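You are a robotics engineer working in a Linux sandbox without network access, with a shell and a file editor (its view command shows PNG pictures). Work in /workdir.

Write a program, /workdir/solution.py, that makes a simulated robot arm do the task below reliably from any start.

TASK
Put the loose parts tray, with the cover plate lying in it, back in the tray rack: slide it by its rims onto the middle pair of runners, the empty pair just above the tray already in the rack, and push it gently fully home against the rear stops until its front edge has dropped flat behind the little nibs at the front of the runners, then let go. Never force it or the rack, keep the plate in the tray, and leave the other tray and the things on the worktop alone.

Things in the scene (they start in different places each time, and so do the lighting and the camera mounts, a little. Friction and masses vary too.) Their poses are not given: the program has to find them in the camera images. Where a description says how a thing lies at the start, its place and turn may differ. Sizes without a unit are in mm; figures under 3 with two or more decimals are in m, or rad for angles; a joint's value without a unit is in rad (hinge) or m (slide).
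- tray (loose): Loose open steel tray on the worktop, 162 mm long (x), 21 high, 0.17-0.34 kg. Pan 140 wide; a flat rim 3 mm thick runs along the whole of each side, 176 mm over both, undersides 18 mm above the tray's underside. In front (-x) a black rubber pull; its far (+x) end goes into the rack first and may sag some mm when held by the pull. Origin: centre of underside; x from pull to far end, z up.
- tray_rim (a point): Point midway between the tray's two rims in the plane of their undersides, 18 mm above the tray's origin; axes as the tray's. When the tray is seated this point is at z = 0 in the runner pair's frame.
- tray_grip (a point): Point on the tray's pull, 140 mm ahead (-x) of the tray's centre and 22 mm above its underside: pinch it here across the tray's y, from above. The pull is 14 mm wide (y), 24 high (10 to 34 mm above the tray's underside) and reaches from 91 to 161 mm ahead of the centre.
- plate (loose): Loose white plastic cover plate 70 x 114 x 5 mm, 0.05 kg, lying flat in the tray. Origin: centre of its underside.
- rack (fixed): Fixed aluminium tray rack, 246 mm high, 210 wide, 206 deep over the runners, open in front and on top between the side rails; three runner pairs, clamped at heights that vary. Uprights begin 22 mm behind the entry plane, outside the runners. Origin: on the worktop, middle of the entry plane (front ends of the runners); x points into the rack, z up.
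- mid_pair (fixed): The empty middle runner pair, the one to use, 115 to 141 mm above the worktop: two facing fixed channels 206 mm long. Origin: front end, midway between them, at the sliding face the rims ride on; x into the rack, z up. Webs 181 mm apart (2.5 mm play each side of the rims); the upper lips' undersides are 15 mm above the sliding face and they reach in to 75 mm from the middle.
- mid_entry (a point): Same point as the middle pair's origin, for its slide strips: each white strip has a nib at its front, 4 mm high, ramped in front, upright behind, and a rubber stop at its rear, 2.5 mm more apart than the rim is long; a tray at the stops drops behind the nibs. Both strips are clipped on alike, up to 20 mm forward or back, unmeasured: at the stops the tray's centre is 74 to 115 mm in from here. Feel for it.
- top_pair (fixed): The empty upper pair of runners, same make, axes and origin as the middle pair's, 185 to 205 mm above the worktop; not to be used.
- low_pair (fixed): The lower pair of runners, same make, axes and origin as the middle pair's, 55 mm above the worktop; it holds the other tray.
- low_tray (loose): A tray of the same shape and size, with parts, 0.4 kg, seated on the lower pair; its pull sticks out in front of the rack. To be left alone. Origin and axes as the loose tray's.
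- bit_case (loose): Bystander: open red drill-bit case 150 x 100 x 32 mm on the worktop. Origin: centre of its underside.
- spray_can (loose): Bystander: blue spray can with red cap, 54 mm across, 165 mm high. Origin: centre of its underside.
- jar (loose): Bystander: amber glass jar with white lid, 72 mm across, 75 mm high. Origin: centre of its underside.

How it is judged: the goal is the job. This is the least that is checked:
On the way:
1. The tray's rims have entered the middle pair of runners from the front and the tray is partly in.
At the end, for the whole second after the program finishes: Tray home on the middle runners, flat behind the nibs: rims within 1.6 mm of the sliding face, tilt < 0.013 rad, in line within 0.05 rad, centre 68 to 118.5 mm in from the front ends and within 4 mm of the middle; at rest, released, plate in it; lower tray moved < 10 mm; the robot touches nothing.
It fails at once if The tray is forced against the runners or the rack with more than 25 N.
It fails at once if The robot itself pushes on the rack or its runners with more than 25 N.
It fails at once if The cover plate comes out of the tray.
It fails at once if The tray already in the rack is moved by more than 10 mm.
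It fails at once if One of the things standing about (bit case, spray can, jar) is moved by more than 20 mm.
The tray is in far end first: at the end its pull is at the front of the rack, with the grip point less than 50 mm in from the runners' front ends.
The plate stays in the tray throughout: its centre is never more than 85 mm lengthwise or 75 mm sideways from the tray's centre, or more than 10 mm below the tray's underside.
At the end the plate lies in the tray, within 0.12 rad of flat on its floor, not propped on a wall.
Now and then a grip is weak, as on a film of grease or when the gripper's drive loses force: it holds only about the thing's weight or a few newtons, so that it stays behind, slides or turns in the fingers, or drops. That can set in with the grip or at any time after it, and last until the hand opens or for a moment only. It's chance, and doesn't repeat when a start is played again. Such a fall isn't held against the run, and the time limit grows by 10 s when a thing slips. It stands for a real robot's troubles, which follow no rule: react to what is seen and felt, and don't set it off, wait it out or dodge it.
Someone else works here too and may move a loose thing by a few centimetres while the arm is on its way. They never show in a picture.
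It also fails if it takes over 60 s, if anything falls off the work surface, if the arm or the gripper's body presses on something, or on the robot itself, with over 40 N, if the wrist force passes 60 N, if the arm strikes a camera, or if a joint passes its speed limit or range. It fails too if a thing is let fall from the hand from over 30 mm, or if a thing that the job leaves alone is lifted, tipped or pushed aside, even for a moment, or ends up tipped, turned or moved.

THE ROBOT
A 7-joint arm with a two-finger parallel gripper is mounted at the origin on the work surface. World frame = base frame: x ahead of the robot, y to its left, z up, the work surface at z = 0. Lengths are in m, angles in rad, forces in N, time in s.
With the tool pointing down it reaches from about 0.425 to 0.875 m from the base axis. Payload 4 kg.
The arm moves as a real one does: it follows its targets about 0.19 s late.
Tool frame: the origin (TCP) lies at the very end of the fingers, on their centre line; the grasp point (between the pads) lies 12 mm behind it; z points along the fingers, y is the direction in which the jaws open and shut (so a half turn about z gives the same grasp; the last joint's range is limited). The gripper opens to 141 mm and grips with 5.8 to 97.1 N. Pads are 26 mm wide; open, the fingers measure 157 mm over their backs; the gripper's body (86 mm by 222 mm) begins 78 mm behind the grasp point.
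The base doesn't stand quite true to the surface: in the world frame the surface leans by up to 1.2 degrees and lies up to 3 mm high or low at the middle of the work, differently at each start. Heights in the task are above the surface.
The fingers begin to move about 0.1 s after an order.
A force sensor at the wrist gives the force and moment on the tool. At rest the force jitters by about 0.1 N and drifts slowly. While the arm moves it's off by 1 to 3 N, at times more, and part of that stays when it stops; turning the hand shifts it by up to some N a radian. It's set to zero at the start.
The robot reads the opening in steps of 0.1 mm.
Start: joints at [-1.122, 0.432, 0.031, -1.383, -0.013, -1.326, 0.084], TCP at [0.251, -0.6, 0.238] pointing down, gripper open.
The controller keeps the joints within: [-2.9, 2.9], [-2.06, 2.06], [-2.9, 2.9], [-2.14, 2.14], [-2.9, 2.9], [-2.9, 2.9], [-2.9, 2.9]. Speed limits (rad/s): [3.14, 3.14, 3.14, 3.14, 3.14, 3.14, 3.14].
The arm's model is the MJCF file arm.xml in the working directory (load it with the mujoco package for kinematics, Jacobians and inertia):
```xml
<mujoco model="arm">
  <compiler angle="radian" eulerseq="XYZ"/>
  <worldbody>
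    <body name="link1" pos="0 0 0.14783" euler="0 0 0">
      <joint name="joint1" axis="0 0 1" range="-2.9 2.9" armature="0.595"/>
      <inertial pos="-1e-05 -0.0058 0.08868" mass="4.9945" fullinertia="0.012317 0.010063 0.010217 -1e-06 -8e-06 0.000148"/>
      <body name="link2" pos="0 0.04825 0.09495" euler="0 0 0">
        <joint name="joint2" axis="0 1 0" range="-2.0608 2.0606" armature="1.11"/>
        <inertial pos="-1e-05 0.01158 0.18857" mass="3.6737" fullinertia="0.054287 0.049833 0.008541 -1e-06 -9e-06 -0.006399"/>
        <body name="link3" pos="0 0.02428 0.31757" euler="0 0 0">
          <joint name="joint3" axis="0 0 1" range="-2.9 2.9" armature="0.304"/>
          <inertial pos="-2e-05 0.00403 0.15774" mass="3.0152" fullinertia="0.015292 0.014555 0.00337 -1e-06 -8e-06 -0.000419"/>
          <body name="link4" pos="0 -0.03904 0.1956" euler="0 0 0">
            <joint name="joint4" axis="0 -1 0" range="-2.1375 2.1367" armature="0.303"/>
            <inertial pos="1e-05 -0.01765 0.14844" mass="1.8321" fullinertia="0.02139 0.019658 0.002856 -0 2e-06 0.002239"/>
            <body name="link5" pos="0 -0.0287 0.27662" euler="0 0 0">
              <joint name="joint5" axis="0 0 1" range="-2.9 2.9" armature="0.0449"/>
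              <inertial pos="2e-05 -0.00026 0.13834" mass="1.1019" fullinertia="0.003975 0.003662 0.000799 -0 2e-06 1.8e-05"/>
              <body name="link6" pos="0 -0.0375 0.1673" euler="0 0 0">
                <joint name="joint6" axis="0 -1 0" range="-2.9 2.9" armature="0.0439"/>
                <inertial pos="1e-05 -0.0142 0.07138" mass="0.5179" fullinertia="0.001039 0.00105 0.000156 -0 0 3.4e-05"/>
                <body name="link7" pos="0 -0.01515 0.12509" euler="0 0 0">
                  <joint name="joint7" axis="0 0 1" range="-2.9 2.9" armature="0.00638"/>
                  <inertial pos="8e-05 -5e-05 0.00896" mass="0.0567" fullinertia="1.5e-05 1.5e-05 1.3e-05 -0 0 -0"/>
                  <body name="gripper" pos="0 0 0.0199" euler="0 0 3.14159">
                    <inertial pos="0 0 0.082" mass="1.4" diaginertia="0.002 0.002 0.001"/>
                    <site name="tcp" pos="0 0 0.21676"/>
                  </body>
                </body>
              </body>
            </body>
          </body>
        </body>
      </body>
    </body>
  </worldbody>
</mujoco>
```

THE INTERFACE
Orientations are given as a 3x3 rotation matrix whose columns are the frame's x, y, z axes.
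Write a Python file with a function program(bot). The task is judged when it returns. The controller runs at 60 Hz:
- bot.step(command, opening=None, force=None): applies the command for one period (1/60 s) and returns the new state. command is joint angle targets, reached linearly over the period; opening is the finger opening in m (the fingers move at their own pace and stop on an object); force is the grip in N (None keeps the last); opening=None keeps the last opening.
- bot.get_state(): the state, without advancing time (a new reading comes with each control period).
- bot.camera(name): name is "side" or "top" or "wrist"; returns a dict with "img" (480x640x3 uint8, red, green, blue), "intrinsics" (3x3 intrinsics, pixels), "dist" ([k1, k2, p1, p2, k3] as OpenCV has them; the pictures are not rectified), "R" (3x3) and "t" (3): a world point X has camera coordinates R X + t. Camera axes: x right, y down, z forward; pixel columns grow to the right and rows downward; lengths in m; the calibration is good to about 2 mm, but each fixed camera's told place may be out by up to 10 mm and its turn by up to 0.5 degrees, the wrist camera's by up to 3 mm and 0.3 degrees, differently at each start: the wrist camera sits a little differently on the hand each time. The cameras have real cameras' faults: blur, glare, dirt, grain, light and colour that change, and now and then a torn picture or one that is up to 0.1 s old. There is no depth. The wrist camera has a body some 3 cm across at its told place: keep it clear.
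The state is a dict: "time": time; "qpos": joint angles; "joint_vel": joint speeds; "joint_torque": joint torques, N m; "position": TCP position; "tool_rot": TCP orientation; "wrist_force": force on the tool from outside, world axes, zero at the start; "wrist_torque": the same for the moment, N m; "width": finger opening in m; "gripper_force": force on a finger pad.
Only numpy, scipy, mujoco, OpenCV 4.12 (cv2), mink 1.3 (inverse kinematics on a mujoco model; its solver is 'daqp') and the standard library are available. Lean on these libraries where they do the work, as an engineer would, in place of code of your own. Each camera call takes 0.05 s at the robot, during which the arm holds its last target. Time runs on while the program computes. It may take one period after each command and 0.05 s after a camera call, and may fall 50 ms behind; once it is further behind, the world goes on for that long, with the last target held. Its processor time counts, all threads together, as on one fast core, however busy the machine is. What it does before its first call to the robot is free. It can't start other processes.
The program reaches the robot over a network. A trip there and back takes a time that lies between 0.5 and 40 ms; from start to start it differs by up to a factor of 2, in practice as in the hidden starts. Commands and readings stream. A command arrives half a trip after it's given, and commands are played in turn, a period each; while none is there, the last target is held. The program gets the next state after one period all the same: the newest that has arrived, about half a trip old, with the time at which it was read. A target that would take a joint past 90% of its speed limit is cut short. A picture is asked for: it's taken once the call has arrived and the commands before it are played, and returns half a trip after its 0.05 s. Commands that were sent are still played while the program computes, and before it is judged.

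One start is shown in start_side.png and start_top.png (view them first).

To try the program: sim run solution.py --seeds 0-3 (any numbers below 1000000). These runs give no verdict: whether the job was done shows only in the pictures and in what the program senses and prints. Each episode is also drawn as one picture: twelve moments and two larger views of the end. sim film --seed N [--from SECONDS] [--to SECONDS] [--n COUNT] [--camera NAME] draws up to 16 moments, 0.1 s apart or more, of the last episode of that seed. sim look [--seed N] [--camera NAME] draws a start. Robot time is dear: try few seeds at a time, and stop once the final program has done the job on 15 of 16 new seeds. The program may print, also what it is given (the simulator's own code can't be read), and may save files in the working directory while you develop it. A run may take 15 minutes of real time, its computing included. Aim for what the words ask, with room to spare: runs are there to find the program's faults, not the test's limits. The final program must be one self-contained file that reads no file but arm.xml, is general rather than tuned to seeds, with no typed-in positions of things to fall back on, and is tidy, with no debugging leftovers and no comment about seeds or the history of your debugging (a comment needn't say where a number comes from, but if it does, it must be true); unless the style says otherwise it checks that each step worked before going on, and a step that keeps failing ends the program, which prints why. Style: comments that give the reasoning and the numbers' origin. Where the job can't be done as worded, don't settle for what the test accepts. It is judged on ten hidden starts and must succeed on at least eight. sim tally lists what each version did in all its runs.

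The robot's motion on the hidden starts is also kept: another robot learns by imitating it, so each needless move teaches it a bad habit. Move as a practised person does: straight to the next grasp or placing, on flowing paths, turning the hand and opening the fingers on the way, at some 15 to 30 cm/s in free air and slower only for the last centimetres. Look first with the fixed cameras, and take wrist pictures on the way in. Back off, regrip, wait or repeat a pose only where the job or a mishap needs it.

View /workdir/start_side.png

View /workdir/start_top.png

```bash
cd /workdir; ls -la; sim --help; sim run --help; sim look --help; sim film --help; nproc; python -V
```

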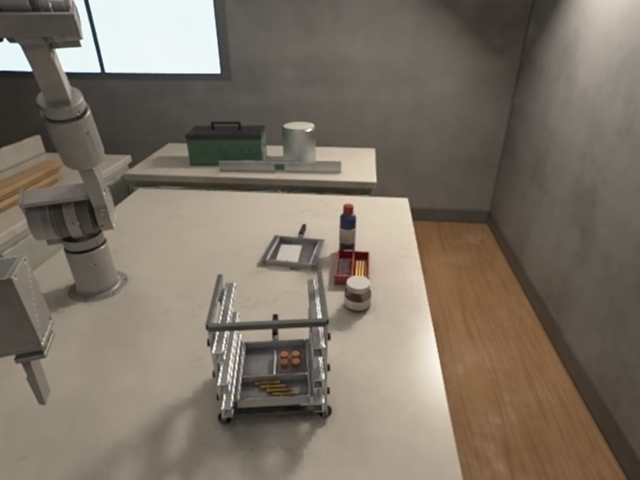

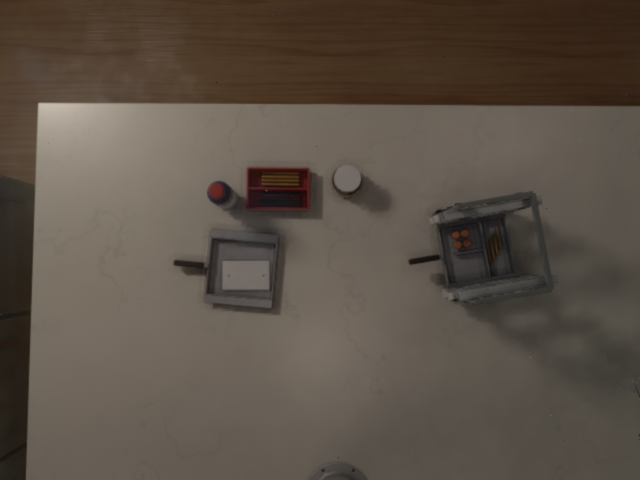

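```text
total 532
drwxr-xr-x  3 agent agent   4096 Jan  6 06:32 .
drwxr-xr-x 23 root  root    4096 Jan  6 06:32 ..
-rw-r--r--  1 agent agent   2415 Jan  1  1970 arm.xml
drwxr-xr-x  2 agent agent   4096 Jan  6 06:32 pics
-rw-r--r--  1 agent agent 304705 Jan  1  1970 start_side.png
-rw-r--r--  1 agent agent 218097 Jan  1  1970 start_top.png
usage: sim [-h] {run,look,film,tally} ...

positional arguments:
  {run,look,film,tally}

options:
  -h, --help            show this help message and exit
usage: sim run [-h] [--seeds SEEDS] [--film] program

positional arguments:
  program

options:
  -h, --help     show this help message and exit
  --seeds SEEDS
  --film
usage: sim look [-h] [--seed SEED] [--camera CAMERA]

options:
  -h, --help       show this help message and exit
  --seed SEED
  --camera CAMERA
usage: sim film [-h] [--seed SEED] [--from START] [--to STOP] [--n N]
                [--camera CAMERA]

options:
  -h, --help       show this help message and exit
  --seed SEED
  --from START
  --to STOP
  --n N
  --camera CAMERA
4
Python 3.13.15
```

```bash
cd /workdir; mkdir -p data; cat > cap.py <<'E'
import pickle, numpy as np, time, os
def program(bot):
    s=bot.get_state()
    d={'state':s}
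    for n in ['top','side','wrist']:
        d[n]=bot.camera(n)
    k=len([f for f in os.listdir('/workdir/data') if f.startswith('cap')])
    pickle.dump(d,open(f'/workdir/data/cap{k}_{os.getpid()}.pkl','wb'))
    np.set_printoptions(precision=4,suppress=True)
    if k==0:
      print(s)
    for n in ['top','side','wrist']:
        c=d[n];print(n,c['intrinsics'].ravel(),c['dist'],c['R'].ravel(),-c['R'].T@c['t'], c.keys())
    print(s['tool_rot'].T@(-c['R'].T@c['t']-s['position']), s['tool_rot'].T@c['R'].T)
E
time sim run cap.py --seeds 0-7; ls data pics
```

```text
seed 0: ran (1.47 s)
  peaks (forces smoothed over 0.04 s; joint_speed as a share of its limit): {'wrist_N': 0.94, 'joint_speed': 0.0}
  printed:
    top [608.8267   0.     312.3933   0.     608.3067 233.6867   0.       0.
       1.    ] [0. 0. 0. 0. 0.] [-0.0102 -0.9999 -0.0098 -0.9979  0.0108 -0.0632  0.0633  0.0091 -0.998 ] [0.5626 0.0325 1.4654] dict_keys(['img', 'intrinsics', 'dist', 'R', 't'])
    side [426.4267   0.     319.5      0.     426.4267 239.5      0.       0.
       1.    ] [-0.05  0.06  0.    0.    0.  ] [ 0.9928  0.1199  0.0069  0.0616 -0.4592 -0.8862 -0.1031  0.8802 -0.4633] [ 0.7628 -0.9562  0.6685] dict_keys(['img', 'intrinsics', 'dist', 'R', 't'])
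    wrist [389.89   0.   322.25   0.   389.47 238.93   0.     0.     1.  ] [-0.055   0.063  -0.001   0.0001 -0.0207] [-0.921  -0.3895 -0.0043 -0.3796  0.895   0.2345 -0.0875  0.2176 -0.9721] [ 0.2979 -0.6549  0.429 ] dict_keys(['img', 'intrinsics', 'dist', 'R', 't'])
    [ 0.0696 -0.018  -0.1966] [[ 0.0008 -0.9745 -0.2242]
     [ 1.      0.0008 -0.0002]
     [ 0.0004 -0.2242  0.9745]]
seed 1: ran (1.46 s)
  peaks (forces smoothed over 0.04 s; joint_speed as a share of its limit): {'wrist_N': 0.39, 'joint_speed': 0.0}
  printed:
    top [608.8267   0.     312.3933   0.     608.3067 233.6867   0.       0.
       1.    ] [0. 0. 0. 0. 0.] [-0.0201 -0.9998 -0.0039 -0.9982  0.0203 -0.0559  0.056   0.0028 -0.9984] [0.5642 0.0625 1.4821] dict_keys(['img', 'intrinsics', 'dist', 'R', 't'])
    side [426.4267   0.     319.5      0.     426.4267 239.5      0.       0.
       1.    ] [-0.05  0.06  0.    0.    0.  ] [ 0.9939  0.1015 -0.043   0.0121 -0.4885 -0.8725 -0.1096  0.8666 -0.4868] [ 0.7737 -0.934   0.6908] dict_keys(['img', 'intrinsics', 'dist', 'R', 't'])
    wrist [389.89   0.   322.25   0.   389.47 238.93   0.     0.     1.  ] [-0.055   0.063  -0.001   0.0001 -0.0207] [-0.9232 -0.3844 -0.0046 -0.3751  0.898   0.2298 -0.0842  0.2139 -0.9732] [ 0.2934 -0.6559  0.4325] dict_keys(['img', 'intrinsics', 'dist', 'R', 't'])
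    [ 0.0696 -0.0179 -0.1968] [[ 0.0006 -0.9746 -0.2239]
     [ 1.      0.0007 -0.0003]
     [ 0.0005 -0.2239  0.9746]]
seed 2: ran (1.47 s)
  peaks (forces smoothed over 0.04 s; joint_speed as a share of its limit): {'wrist_N': 0.66, 'joint_speed': 0.0}
  printed:
    top [608.8267   0.     312.3933   0.     608.3067 233.6867   0.       0.
       1.    ] [0. 0. 0. 0. 0.] [ 0.0139 -0.9999  0.0074 -0.9971 -0.0144 -0.0743  0.0744 -0.0064 -0.9972] [0.5493 0.0552 1.4898] dict_keys(['img', 'intrinsics', 'dist', 'R', 't'])
    side [426.4267   0.     319.5      0.     426.4267 239.5      0.       0.
       1.    ] [-0.05  0.06  0.    0.    0.  ] [ 0.9935  0.1117  0.0199  0.0727 -0.4925 -0.8673 -0.0871  0.8631 -0.4974] [ 0.7571 -0.9382  0.7005] dict_keys(['img', 'intrinsics', 'dist', 'R', 't'])
    wrist [389.89   0.   322.25   0.   389.47 238.93   0.     0.     1.  ] [-0.055   0.063  -0.001   0.0001 -0.0207] [-0.9211 -0.3893 -0.0045 -0.3798  0.8958  0.2307 -0.0858  0.2142 -0.973 ] [ 0.2974 -0.6539  0.4324] dict_keys(['img', 'intrinsics', 'dist', 'R', 't'])
    [ 0.0696 -0.0179 -0.1968] [[ 0.0006 -0.9746 -0.224 ]
     [ 1.      0.0007 -0.0002]
     [ 0.0004 -0.224   0.9746]]
seed 3: ran (1.46 s)
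  peaks (forces smoothed over 0.04 s; joint_speed as a share of its limit): {'wrist_N': 0.84, 'joint_speed': 0.01}
  printed:
    {'time': 0.0, 'qpos': array([-1.1189,  0.4325,  0.0339, -1.3882, -0.0134, -1.3236,  0.0859]), 'joint_vel': array([-0.0014,  0.0017, -0.0009, -0.0003, -0.0039,  0.    , -0.0031]), 'joint_torque': array([ -1.169 , -44.2374,  -2.2018,  14.7211,  -1.5676,  -0.1662,
             0.014 ]), 'position': array([ 0.2537, -0.5971,  0.2362]), 'tool_rot': array([[ 0.3896, -0.921 , -0.    ],
           [-0.921 , -0.3896,  0.0028],
           [-0.0025, -0.0011, -1.    ]]), 'wrist_force': array([0., 0., 0.]), 'wrist_torque': array([-0.0025, -0.0034, -0.0052]), 'gripper_force': 0.0, 'width': 0.140452}
    top [608.8267   0.     312.3933   0.     608.3067 233.6867   0.       0.
       1.    ] [0. 0. 0. 0. 0.] [ 0.0237 -0.9997 -0.0103 -0.9978 -0.023  -0.0626  0.0624  0.0117 -0.998 ] [0.5376 0.0508 1.4866] dict_keys(['img', 'intrinsics', 'dist', 'R', 't'])
    side [426.4267   0.     319.5      0.     426.4267 239.5      0.       0.
       1.    ] [-0.05  0.06  0.    0.    0.  ] [ 0.9931  0.1139  0.0292  0.0802 -0.4742 -0.8768 -0.086   0.873  -0.48  ] [ 0.7286 -0.9249  0.6736] dict_keys(['img', 'intrinsics', 'dist', 'R', 't'])
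    wrist [389.89   0.   322.25   0.   389.47 238.93   0.     0.     1.  ] [-0.055   0.063  -0.001   0.0001 -0.0207] [-0.9205 -0.3907 -0.0017 -0.3809  0.8964  0.2265 -0.087   0.2091 -0.974 ] [ 0.2978 -0.6546  0.4329] dict_keys(['img', 'intrinsics', 'dist', 'R', 't'])
    [ 0.0696 -0.0184 -0.1968] [[ 0.0013 -0.9746 -0.224 ]
     [ 1.      0.0014 -0.0003]
     [ 0.0006 -0.224   0.9746]]
seed 4: ran (1.46 s)
  peaks (forces smoothed over 0.04 s; joint_speed as a share of its limit): {'wrist_N': 0.18, 'joint_speed': 0.0}
  printed:
    top [608.8267   0.     312.3933   0.     608.3067 233.6867   0.       0.
       1.    ] [0. 0. 0. 0. 0.] [ 0.0093 -0.9999 -0.01   -0.9979 -0.0086 -0.0638  0.0637  0.0106 -0.9979] [0.5589 0.0524 1.4865] dict_keys(['img', 'intrinsics', 'dist', 'R', 't'])
    side [426.4267   0.     319.5      0.     426.4267 239.5      0.       0.
       1.    ] [-0.05  0.06  0.    0.    0.  ] [ 0.9872  0.1588 -0.0125  0.066  -0.4789 -0.8754 -0.145   0.8634 -0.4833] [ 0.786  -0.9608  0.7115] dict_keys(['img', 'intrinsics', 'dist', 'R', 't'])
    wrist [389.89   0.   322.25   0.   389.47 238.93   0.     0.     1.  ] [-0.055   0.063  -0.001   0.0001 -0.0207] [-0.9229 -0.3851 -0.0015 -0.3751  0.8982  0.2291 -0.0869  0.212  -0.9734] [ 0.2931 -0.6562  0.4327] dict_keys(['img', 'intrinsics', 'dist', 'R', 't'])
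    [ 0.0696 -0.0178 -0.1968] [[ 0.0004 -0.9746 -0.2239]
     [ 1.      0.0005 -0.0002]
     [ 0.0004 -0.2239  0.9746]]
seed 5: ran (1.46 s)
  peaks (forces smoothed over 0.04 s; joint_speed as a share of its limit): {'wrist_N': 1.11, 'joint_speed': 0.0}
  printed:
    top [608.8267   0.     312.3933   0.     608.3067 233.6867   0.       0.
       1.    ] [0. 0. 0. 0. 0.] [-0.0189 -0.9998 -0.0021 -0.998   0.019  -0.0599  0.0599  0.001  -0.9982] [0.5522 0.0461 1.4705] dict_keys(['img', 'intrinsics', 'dist', 'R', 't'])
    side [426.4267   0.     319.5      0.     426.4267 239.5      0.       0.
       1.    ] [-0.05  0.06  0.    0.    0.  ] [ 0.9947  0.1005 -0.0199  0.0284 -0.4573 -0.8889 -0.0985  0.8836 -0.4577] [ 0.7433 -0.9504  0.6815] dict_keys(['img', 'intrinsics', 'dist', 'R', 't'])
    wrist [389.89   0.   322.25   0.   389.47 238.93   0.     0.     1.  ] [-0.055   0.063  -0.001   0.0001 -0.0207] [-0.9212 -0.3891 -0.0044 -0.3795  0.8958  0.2315 -0.0861  0.2149 -0.9728] [ 0.2971 -0.6539  0.4324] dict_keys(['img', 'intrinsics', 'dist', 'R', 't'])
    [ 0.0696 -0.0172 -0.1968] [[-0.0004 -0.9746 -0.2239]
     [ 1.     -0.0003 -0.0002]
     [ 0.0001 -0.2239  0.9746]]
seed 6: ran (1.46 s)
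  peaks (forces smoothed over 0.04 s; joint_speed as a share of its limit): {'wrist_N': 0.18, 'joint_speed': 0.0}
  printed:
    top [608.8267   0.     312.3933   0.     608.3067 233.6867   0.       0.
       1.    ] [0. 0. 0. 0. 0.] [ 0.0143 -0.9999  0.0012 -0.9992 -0.0144 -0.0374  0.0374 -0.0007 -0.9993] [0.5981 0.0412 1.4796] dict_keys(['img', 'intrinsics', 'dist', 'R', 't'])
    side [426.4267   0.     319.5      0.     426.4267 239.5      0.       0.
       1.    ] [-0.05  0.06  0.    0.    0.  ] [ 0.9894  0.144   0.0164  0.0814 -0.4584 -0.885  -0.1199  0.877  -0.4653] [ 0.7709 -0.9468  0.6906] dict_keys(['img', 'intrinsics', 'dist', 'R', 't'])
    wrist [389.89   0.   322.25   0.   389.47 238.93   0.     0.     1.  ] [-0.055   0.063  -0.001   0.0001 -0.0207] [-0.9229 -0.385  -0.0016 -0.3754  0.8989  0.2258 -0.0855  0.209  -0.9742] [ 0.2934 -0.6572  0.435 ] dict_keys(['img', 'intrinsics', 'dist', 'R', 't'])
    [ 0.0696 -0.0178 -0.1968] [[ 0.0006 -0.9746 -0.2239]
     [ 1.      0.0006 -0.0001]
     [ 0.0002 -0.2239  0.9746]]
seed 7: ran (1.46 s)
  peaks (forces smoothed over 0.04 s; joint_speed as a share of its limit): {'wrist_N': 0.81, 'joint_speed': 0.0}
  printed:
    top [608.8267   0.     312.3933   0.     608.3067 233.6867   0.       0.
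       1.    ] [0. 0. 0. 0. 0.] [ 0.0319 -0.9991 -0.0277 -0.9956 -0.0293 -0.0888  0.0879  0.0305 -0.9957] [0.5217 0.0255 1.4659] dict_keys(['img', 'intrinsics', 'dist', 'R', 't'])
    side [426.4267   0.     319.5      0.     426.4267 239.5      0.       0.
       1.    ] [-0.05  0.06  0.    0.    0.  ] [ 0.9943  0.1053 -0.0154  0.0367 -0.4746 -0.8794 -0.0999  0.8739 -0.4758] [ 0.7366 -0.962   0.6859] dict_keys(['img', 'intrinsics', 'dist', 'R', 't'])
    wrist [389.89   0.   322.25   0.   389.47 238.93   0.     0.     1.  ] [-0.055   0.063  -0.001   0.0001 -0.0207] [-0.9207 -0.3903 -0.0012 -0.3801  0.8958  0.2303 -0.0888  0.2125 -0.9731] [ 0.2971 -0.6541  0.4326] dict_keys(['img', 'intrinsics', 'dist', 'R', 't'])
    [ 0.0695 -0.0176 -0.1968] [[ 0.0002 -0.9746 -0.224 ]
     [ 1.      0.0002 -0.0001]
     [ 0.0002 -0.224   0.9746]]
8 run
data:
cap0_884.pkl
cap1_879.pkl
cap2_882.pkl
cap3_880.pkl
cap4_1529.pkl
cap5_1532.pkl
cap6_1526.pkl
cap7_1523.pkl

pics:

real	0m23.931s
user	0m0.037s
sys	0m0.011s
```

```bash
cd /workdir; ls -R run pics . | head -40; cat > m.py <<'E'
import pickle,glob,cv2,numpy as np
fs=sorted(glob.glob('data/cap*'))
ds=[pickle.load(open(f,'rb')) for f in fs]
for n,sl in [('top',(slice(100,400),slice(60,640))),('side',(slice(160,480),slice(100,500)))]:
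    ims=[d[n]['img'][sl][...,::-1] for d in ds]
    c=2 if n=='top' else 4
    cv2.imwrite(f'pics/all_{n}.png',np.vstack([np.hstack(ims[i:i+c]) for i in range(0,8,c)]))
cv2.imwrite('pics/w.png',ds[0]['wrist']['img'][...,::-1])
E
python m.py
```

View /workdir/pics/all_top.png

View /workdir/pics/all_side.png

View /workdir/pics/w.png

```text
.:
arm.xml
cap.py
data
pics
start_side.png
start_top.png

./data:
cap0_884.pkl
cap1_879.pkl
cap2_882.pkl
cap3_880.pkl
cap4_1529.pkl
cap5_1532.pkl
cap6_1526.pkl
cap7_1523.pkl

./pics:

pics:
ls: cannot access 'run': No such file or directory
```

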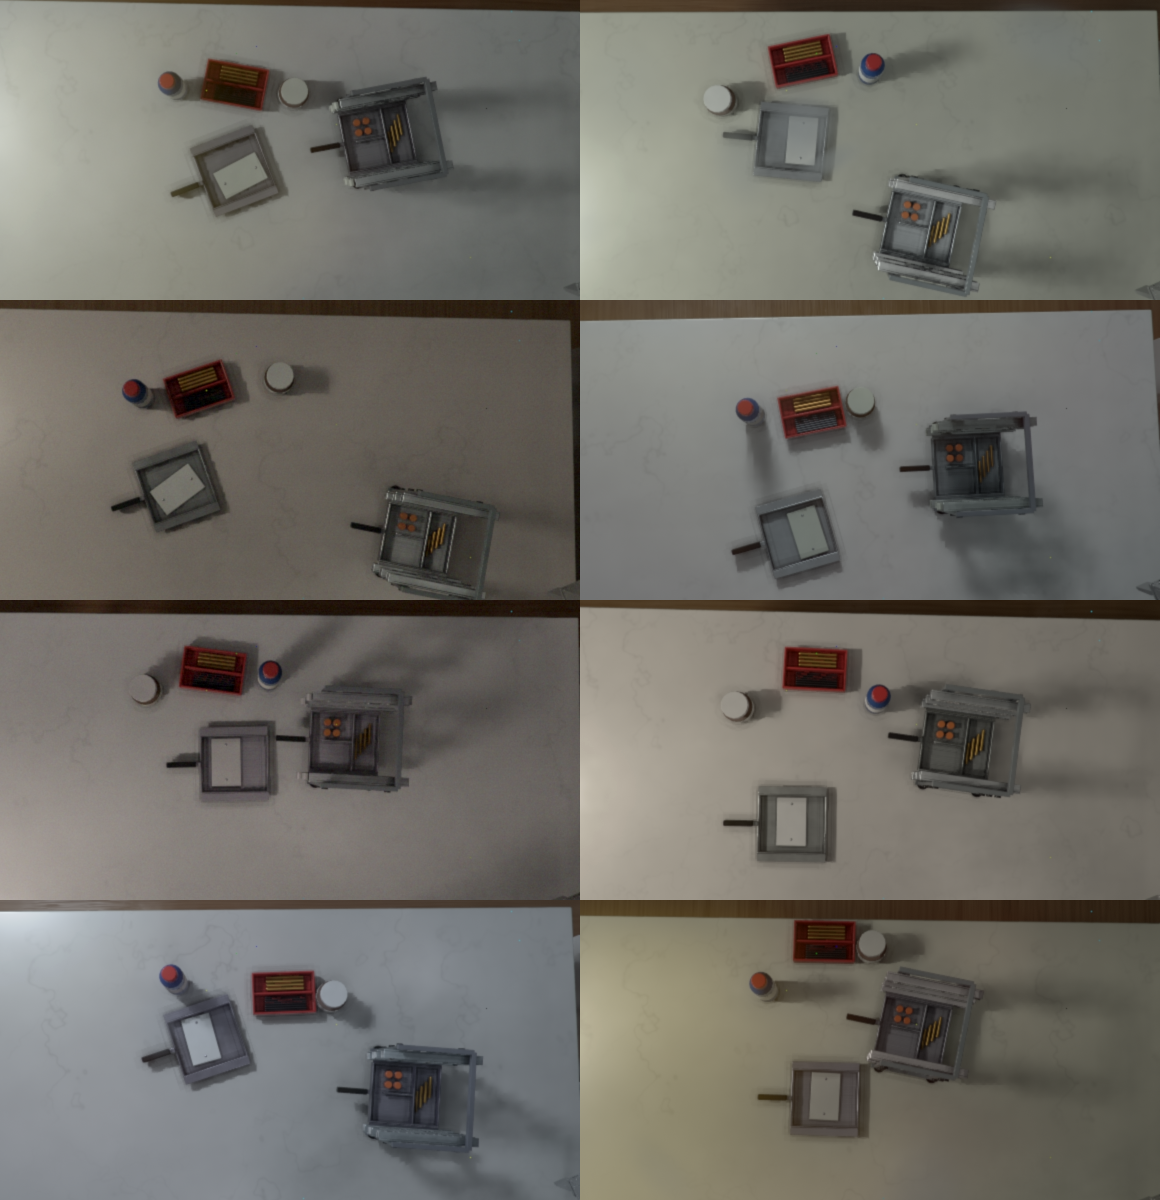

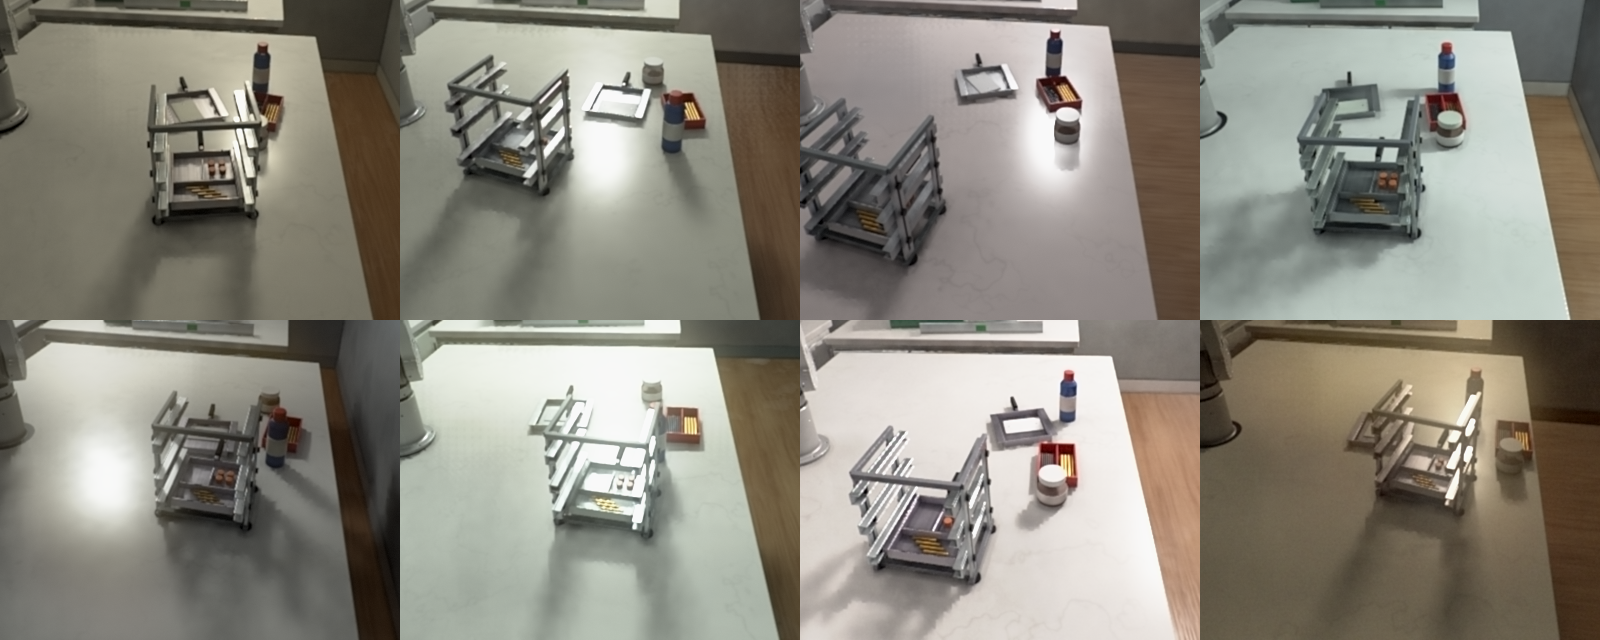

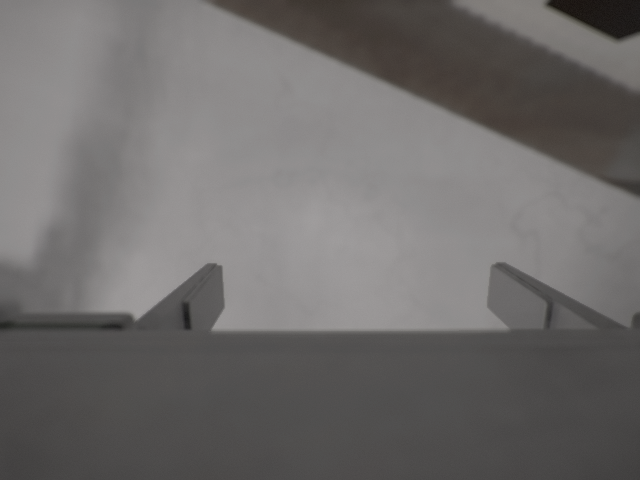

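```bash
cd /workdir; cat > m.py <<'E'
import pickle,glob,cv2,numpy as np
fs=sorted(glob.glob('data/cap*'))
ds=[pickle.load(open(f,'rb')) for f in fs]
for f,d in zip(fs,ds): print(f,(-d['top']['R'].T@d['top']['t']).round(4))
def bp(c,u,v,z):
    o=-c['R'].T@c['t']; r=c['R'].T@np.linalg.solve(c['intrinsics'],[u,v,1]); return o+r*(z-o[2])/r[2]
c=ds[5]['top']
print(bp(c,723-580+60,823-600+100,.034),bp(c,754-580+60,823-600+100,.034))
print(bp(c,888-580+60,735-600+100,.071),bp(c,918-580+60,738-600+100,.071))
im=cv2.resize(c['img'][160:380,190:530,::-1],None,fx=4,fy=4,interpolation=cv2.INTER_CUBIC)
cv2.imwrite('pics/z.png',im)
E
python m.py
```

View /workdir/pics/z.png

```text
data/cap0_884.pkl [0.5376 0.0508 1.4866]
data/cap1_879.pkl [0.5626 0.0325 1.4654]
data/cap2_882.pkl [0.5493 0.0552 1.4898]
data/cap3_880.pkl [0.5642 0.0625 1.4821]
data/cap4_1529.pkl [0.5981 0.0412 1.4796]
data/cap5_1532.pkl [0.5217 0.0255 1.4659]
data/cap6_1526.pkl [0.5522 0.0461 1.4705]
data/cap7_1523.pkl [0.5589 0.0524 1.4865]
[0.43038389 0.31891933 0.034     ] [0.43282407 0.24603359 0.034     ]
[ 0.64557138 -0.05953089  0.071     ] [ 0.64069009 -0.12823915  0.071     ]
```

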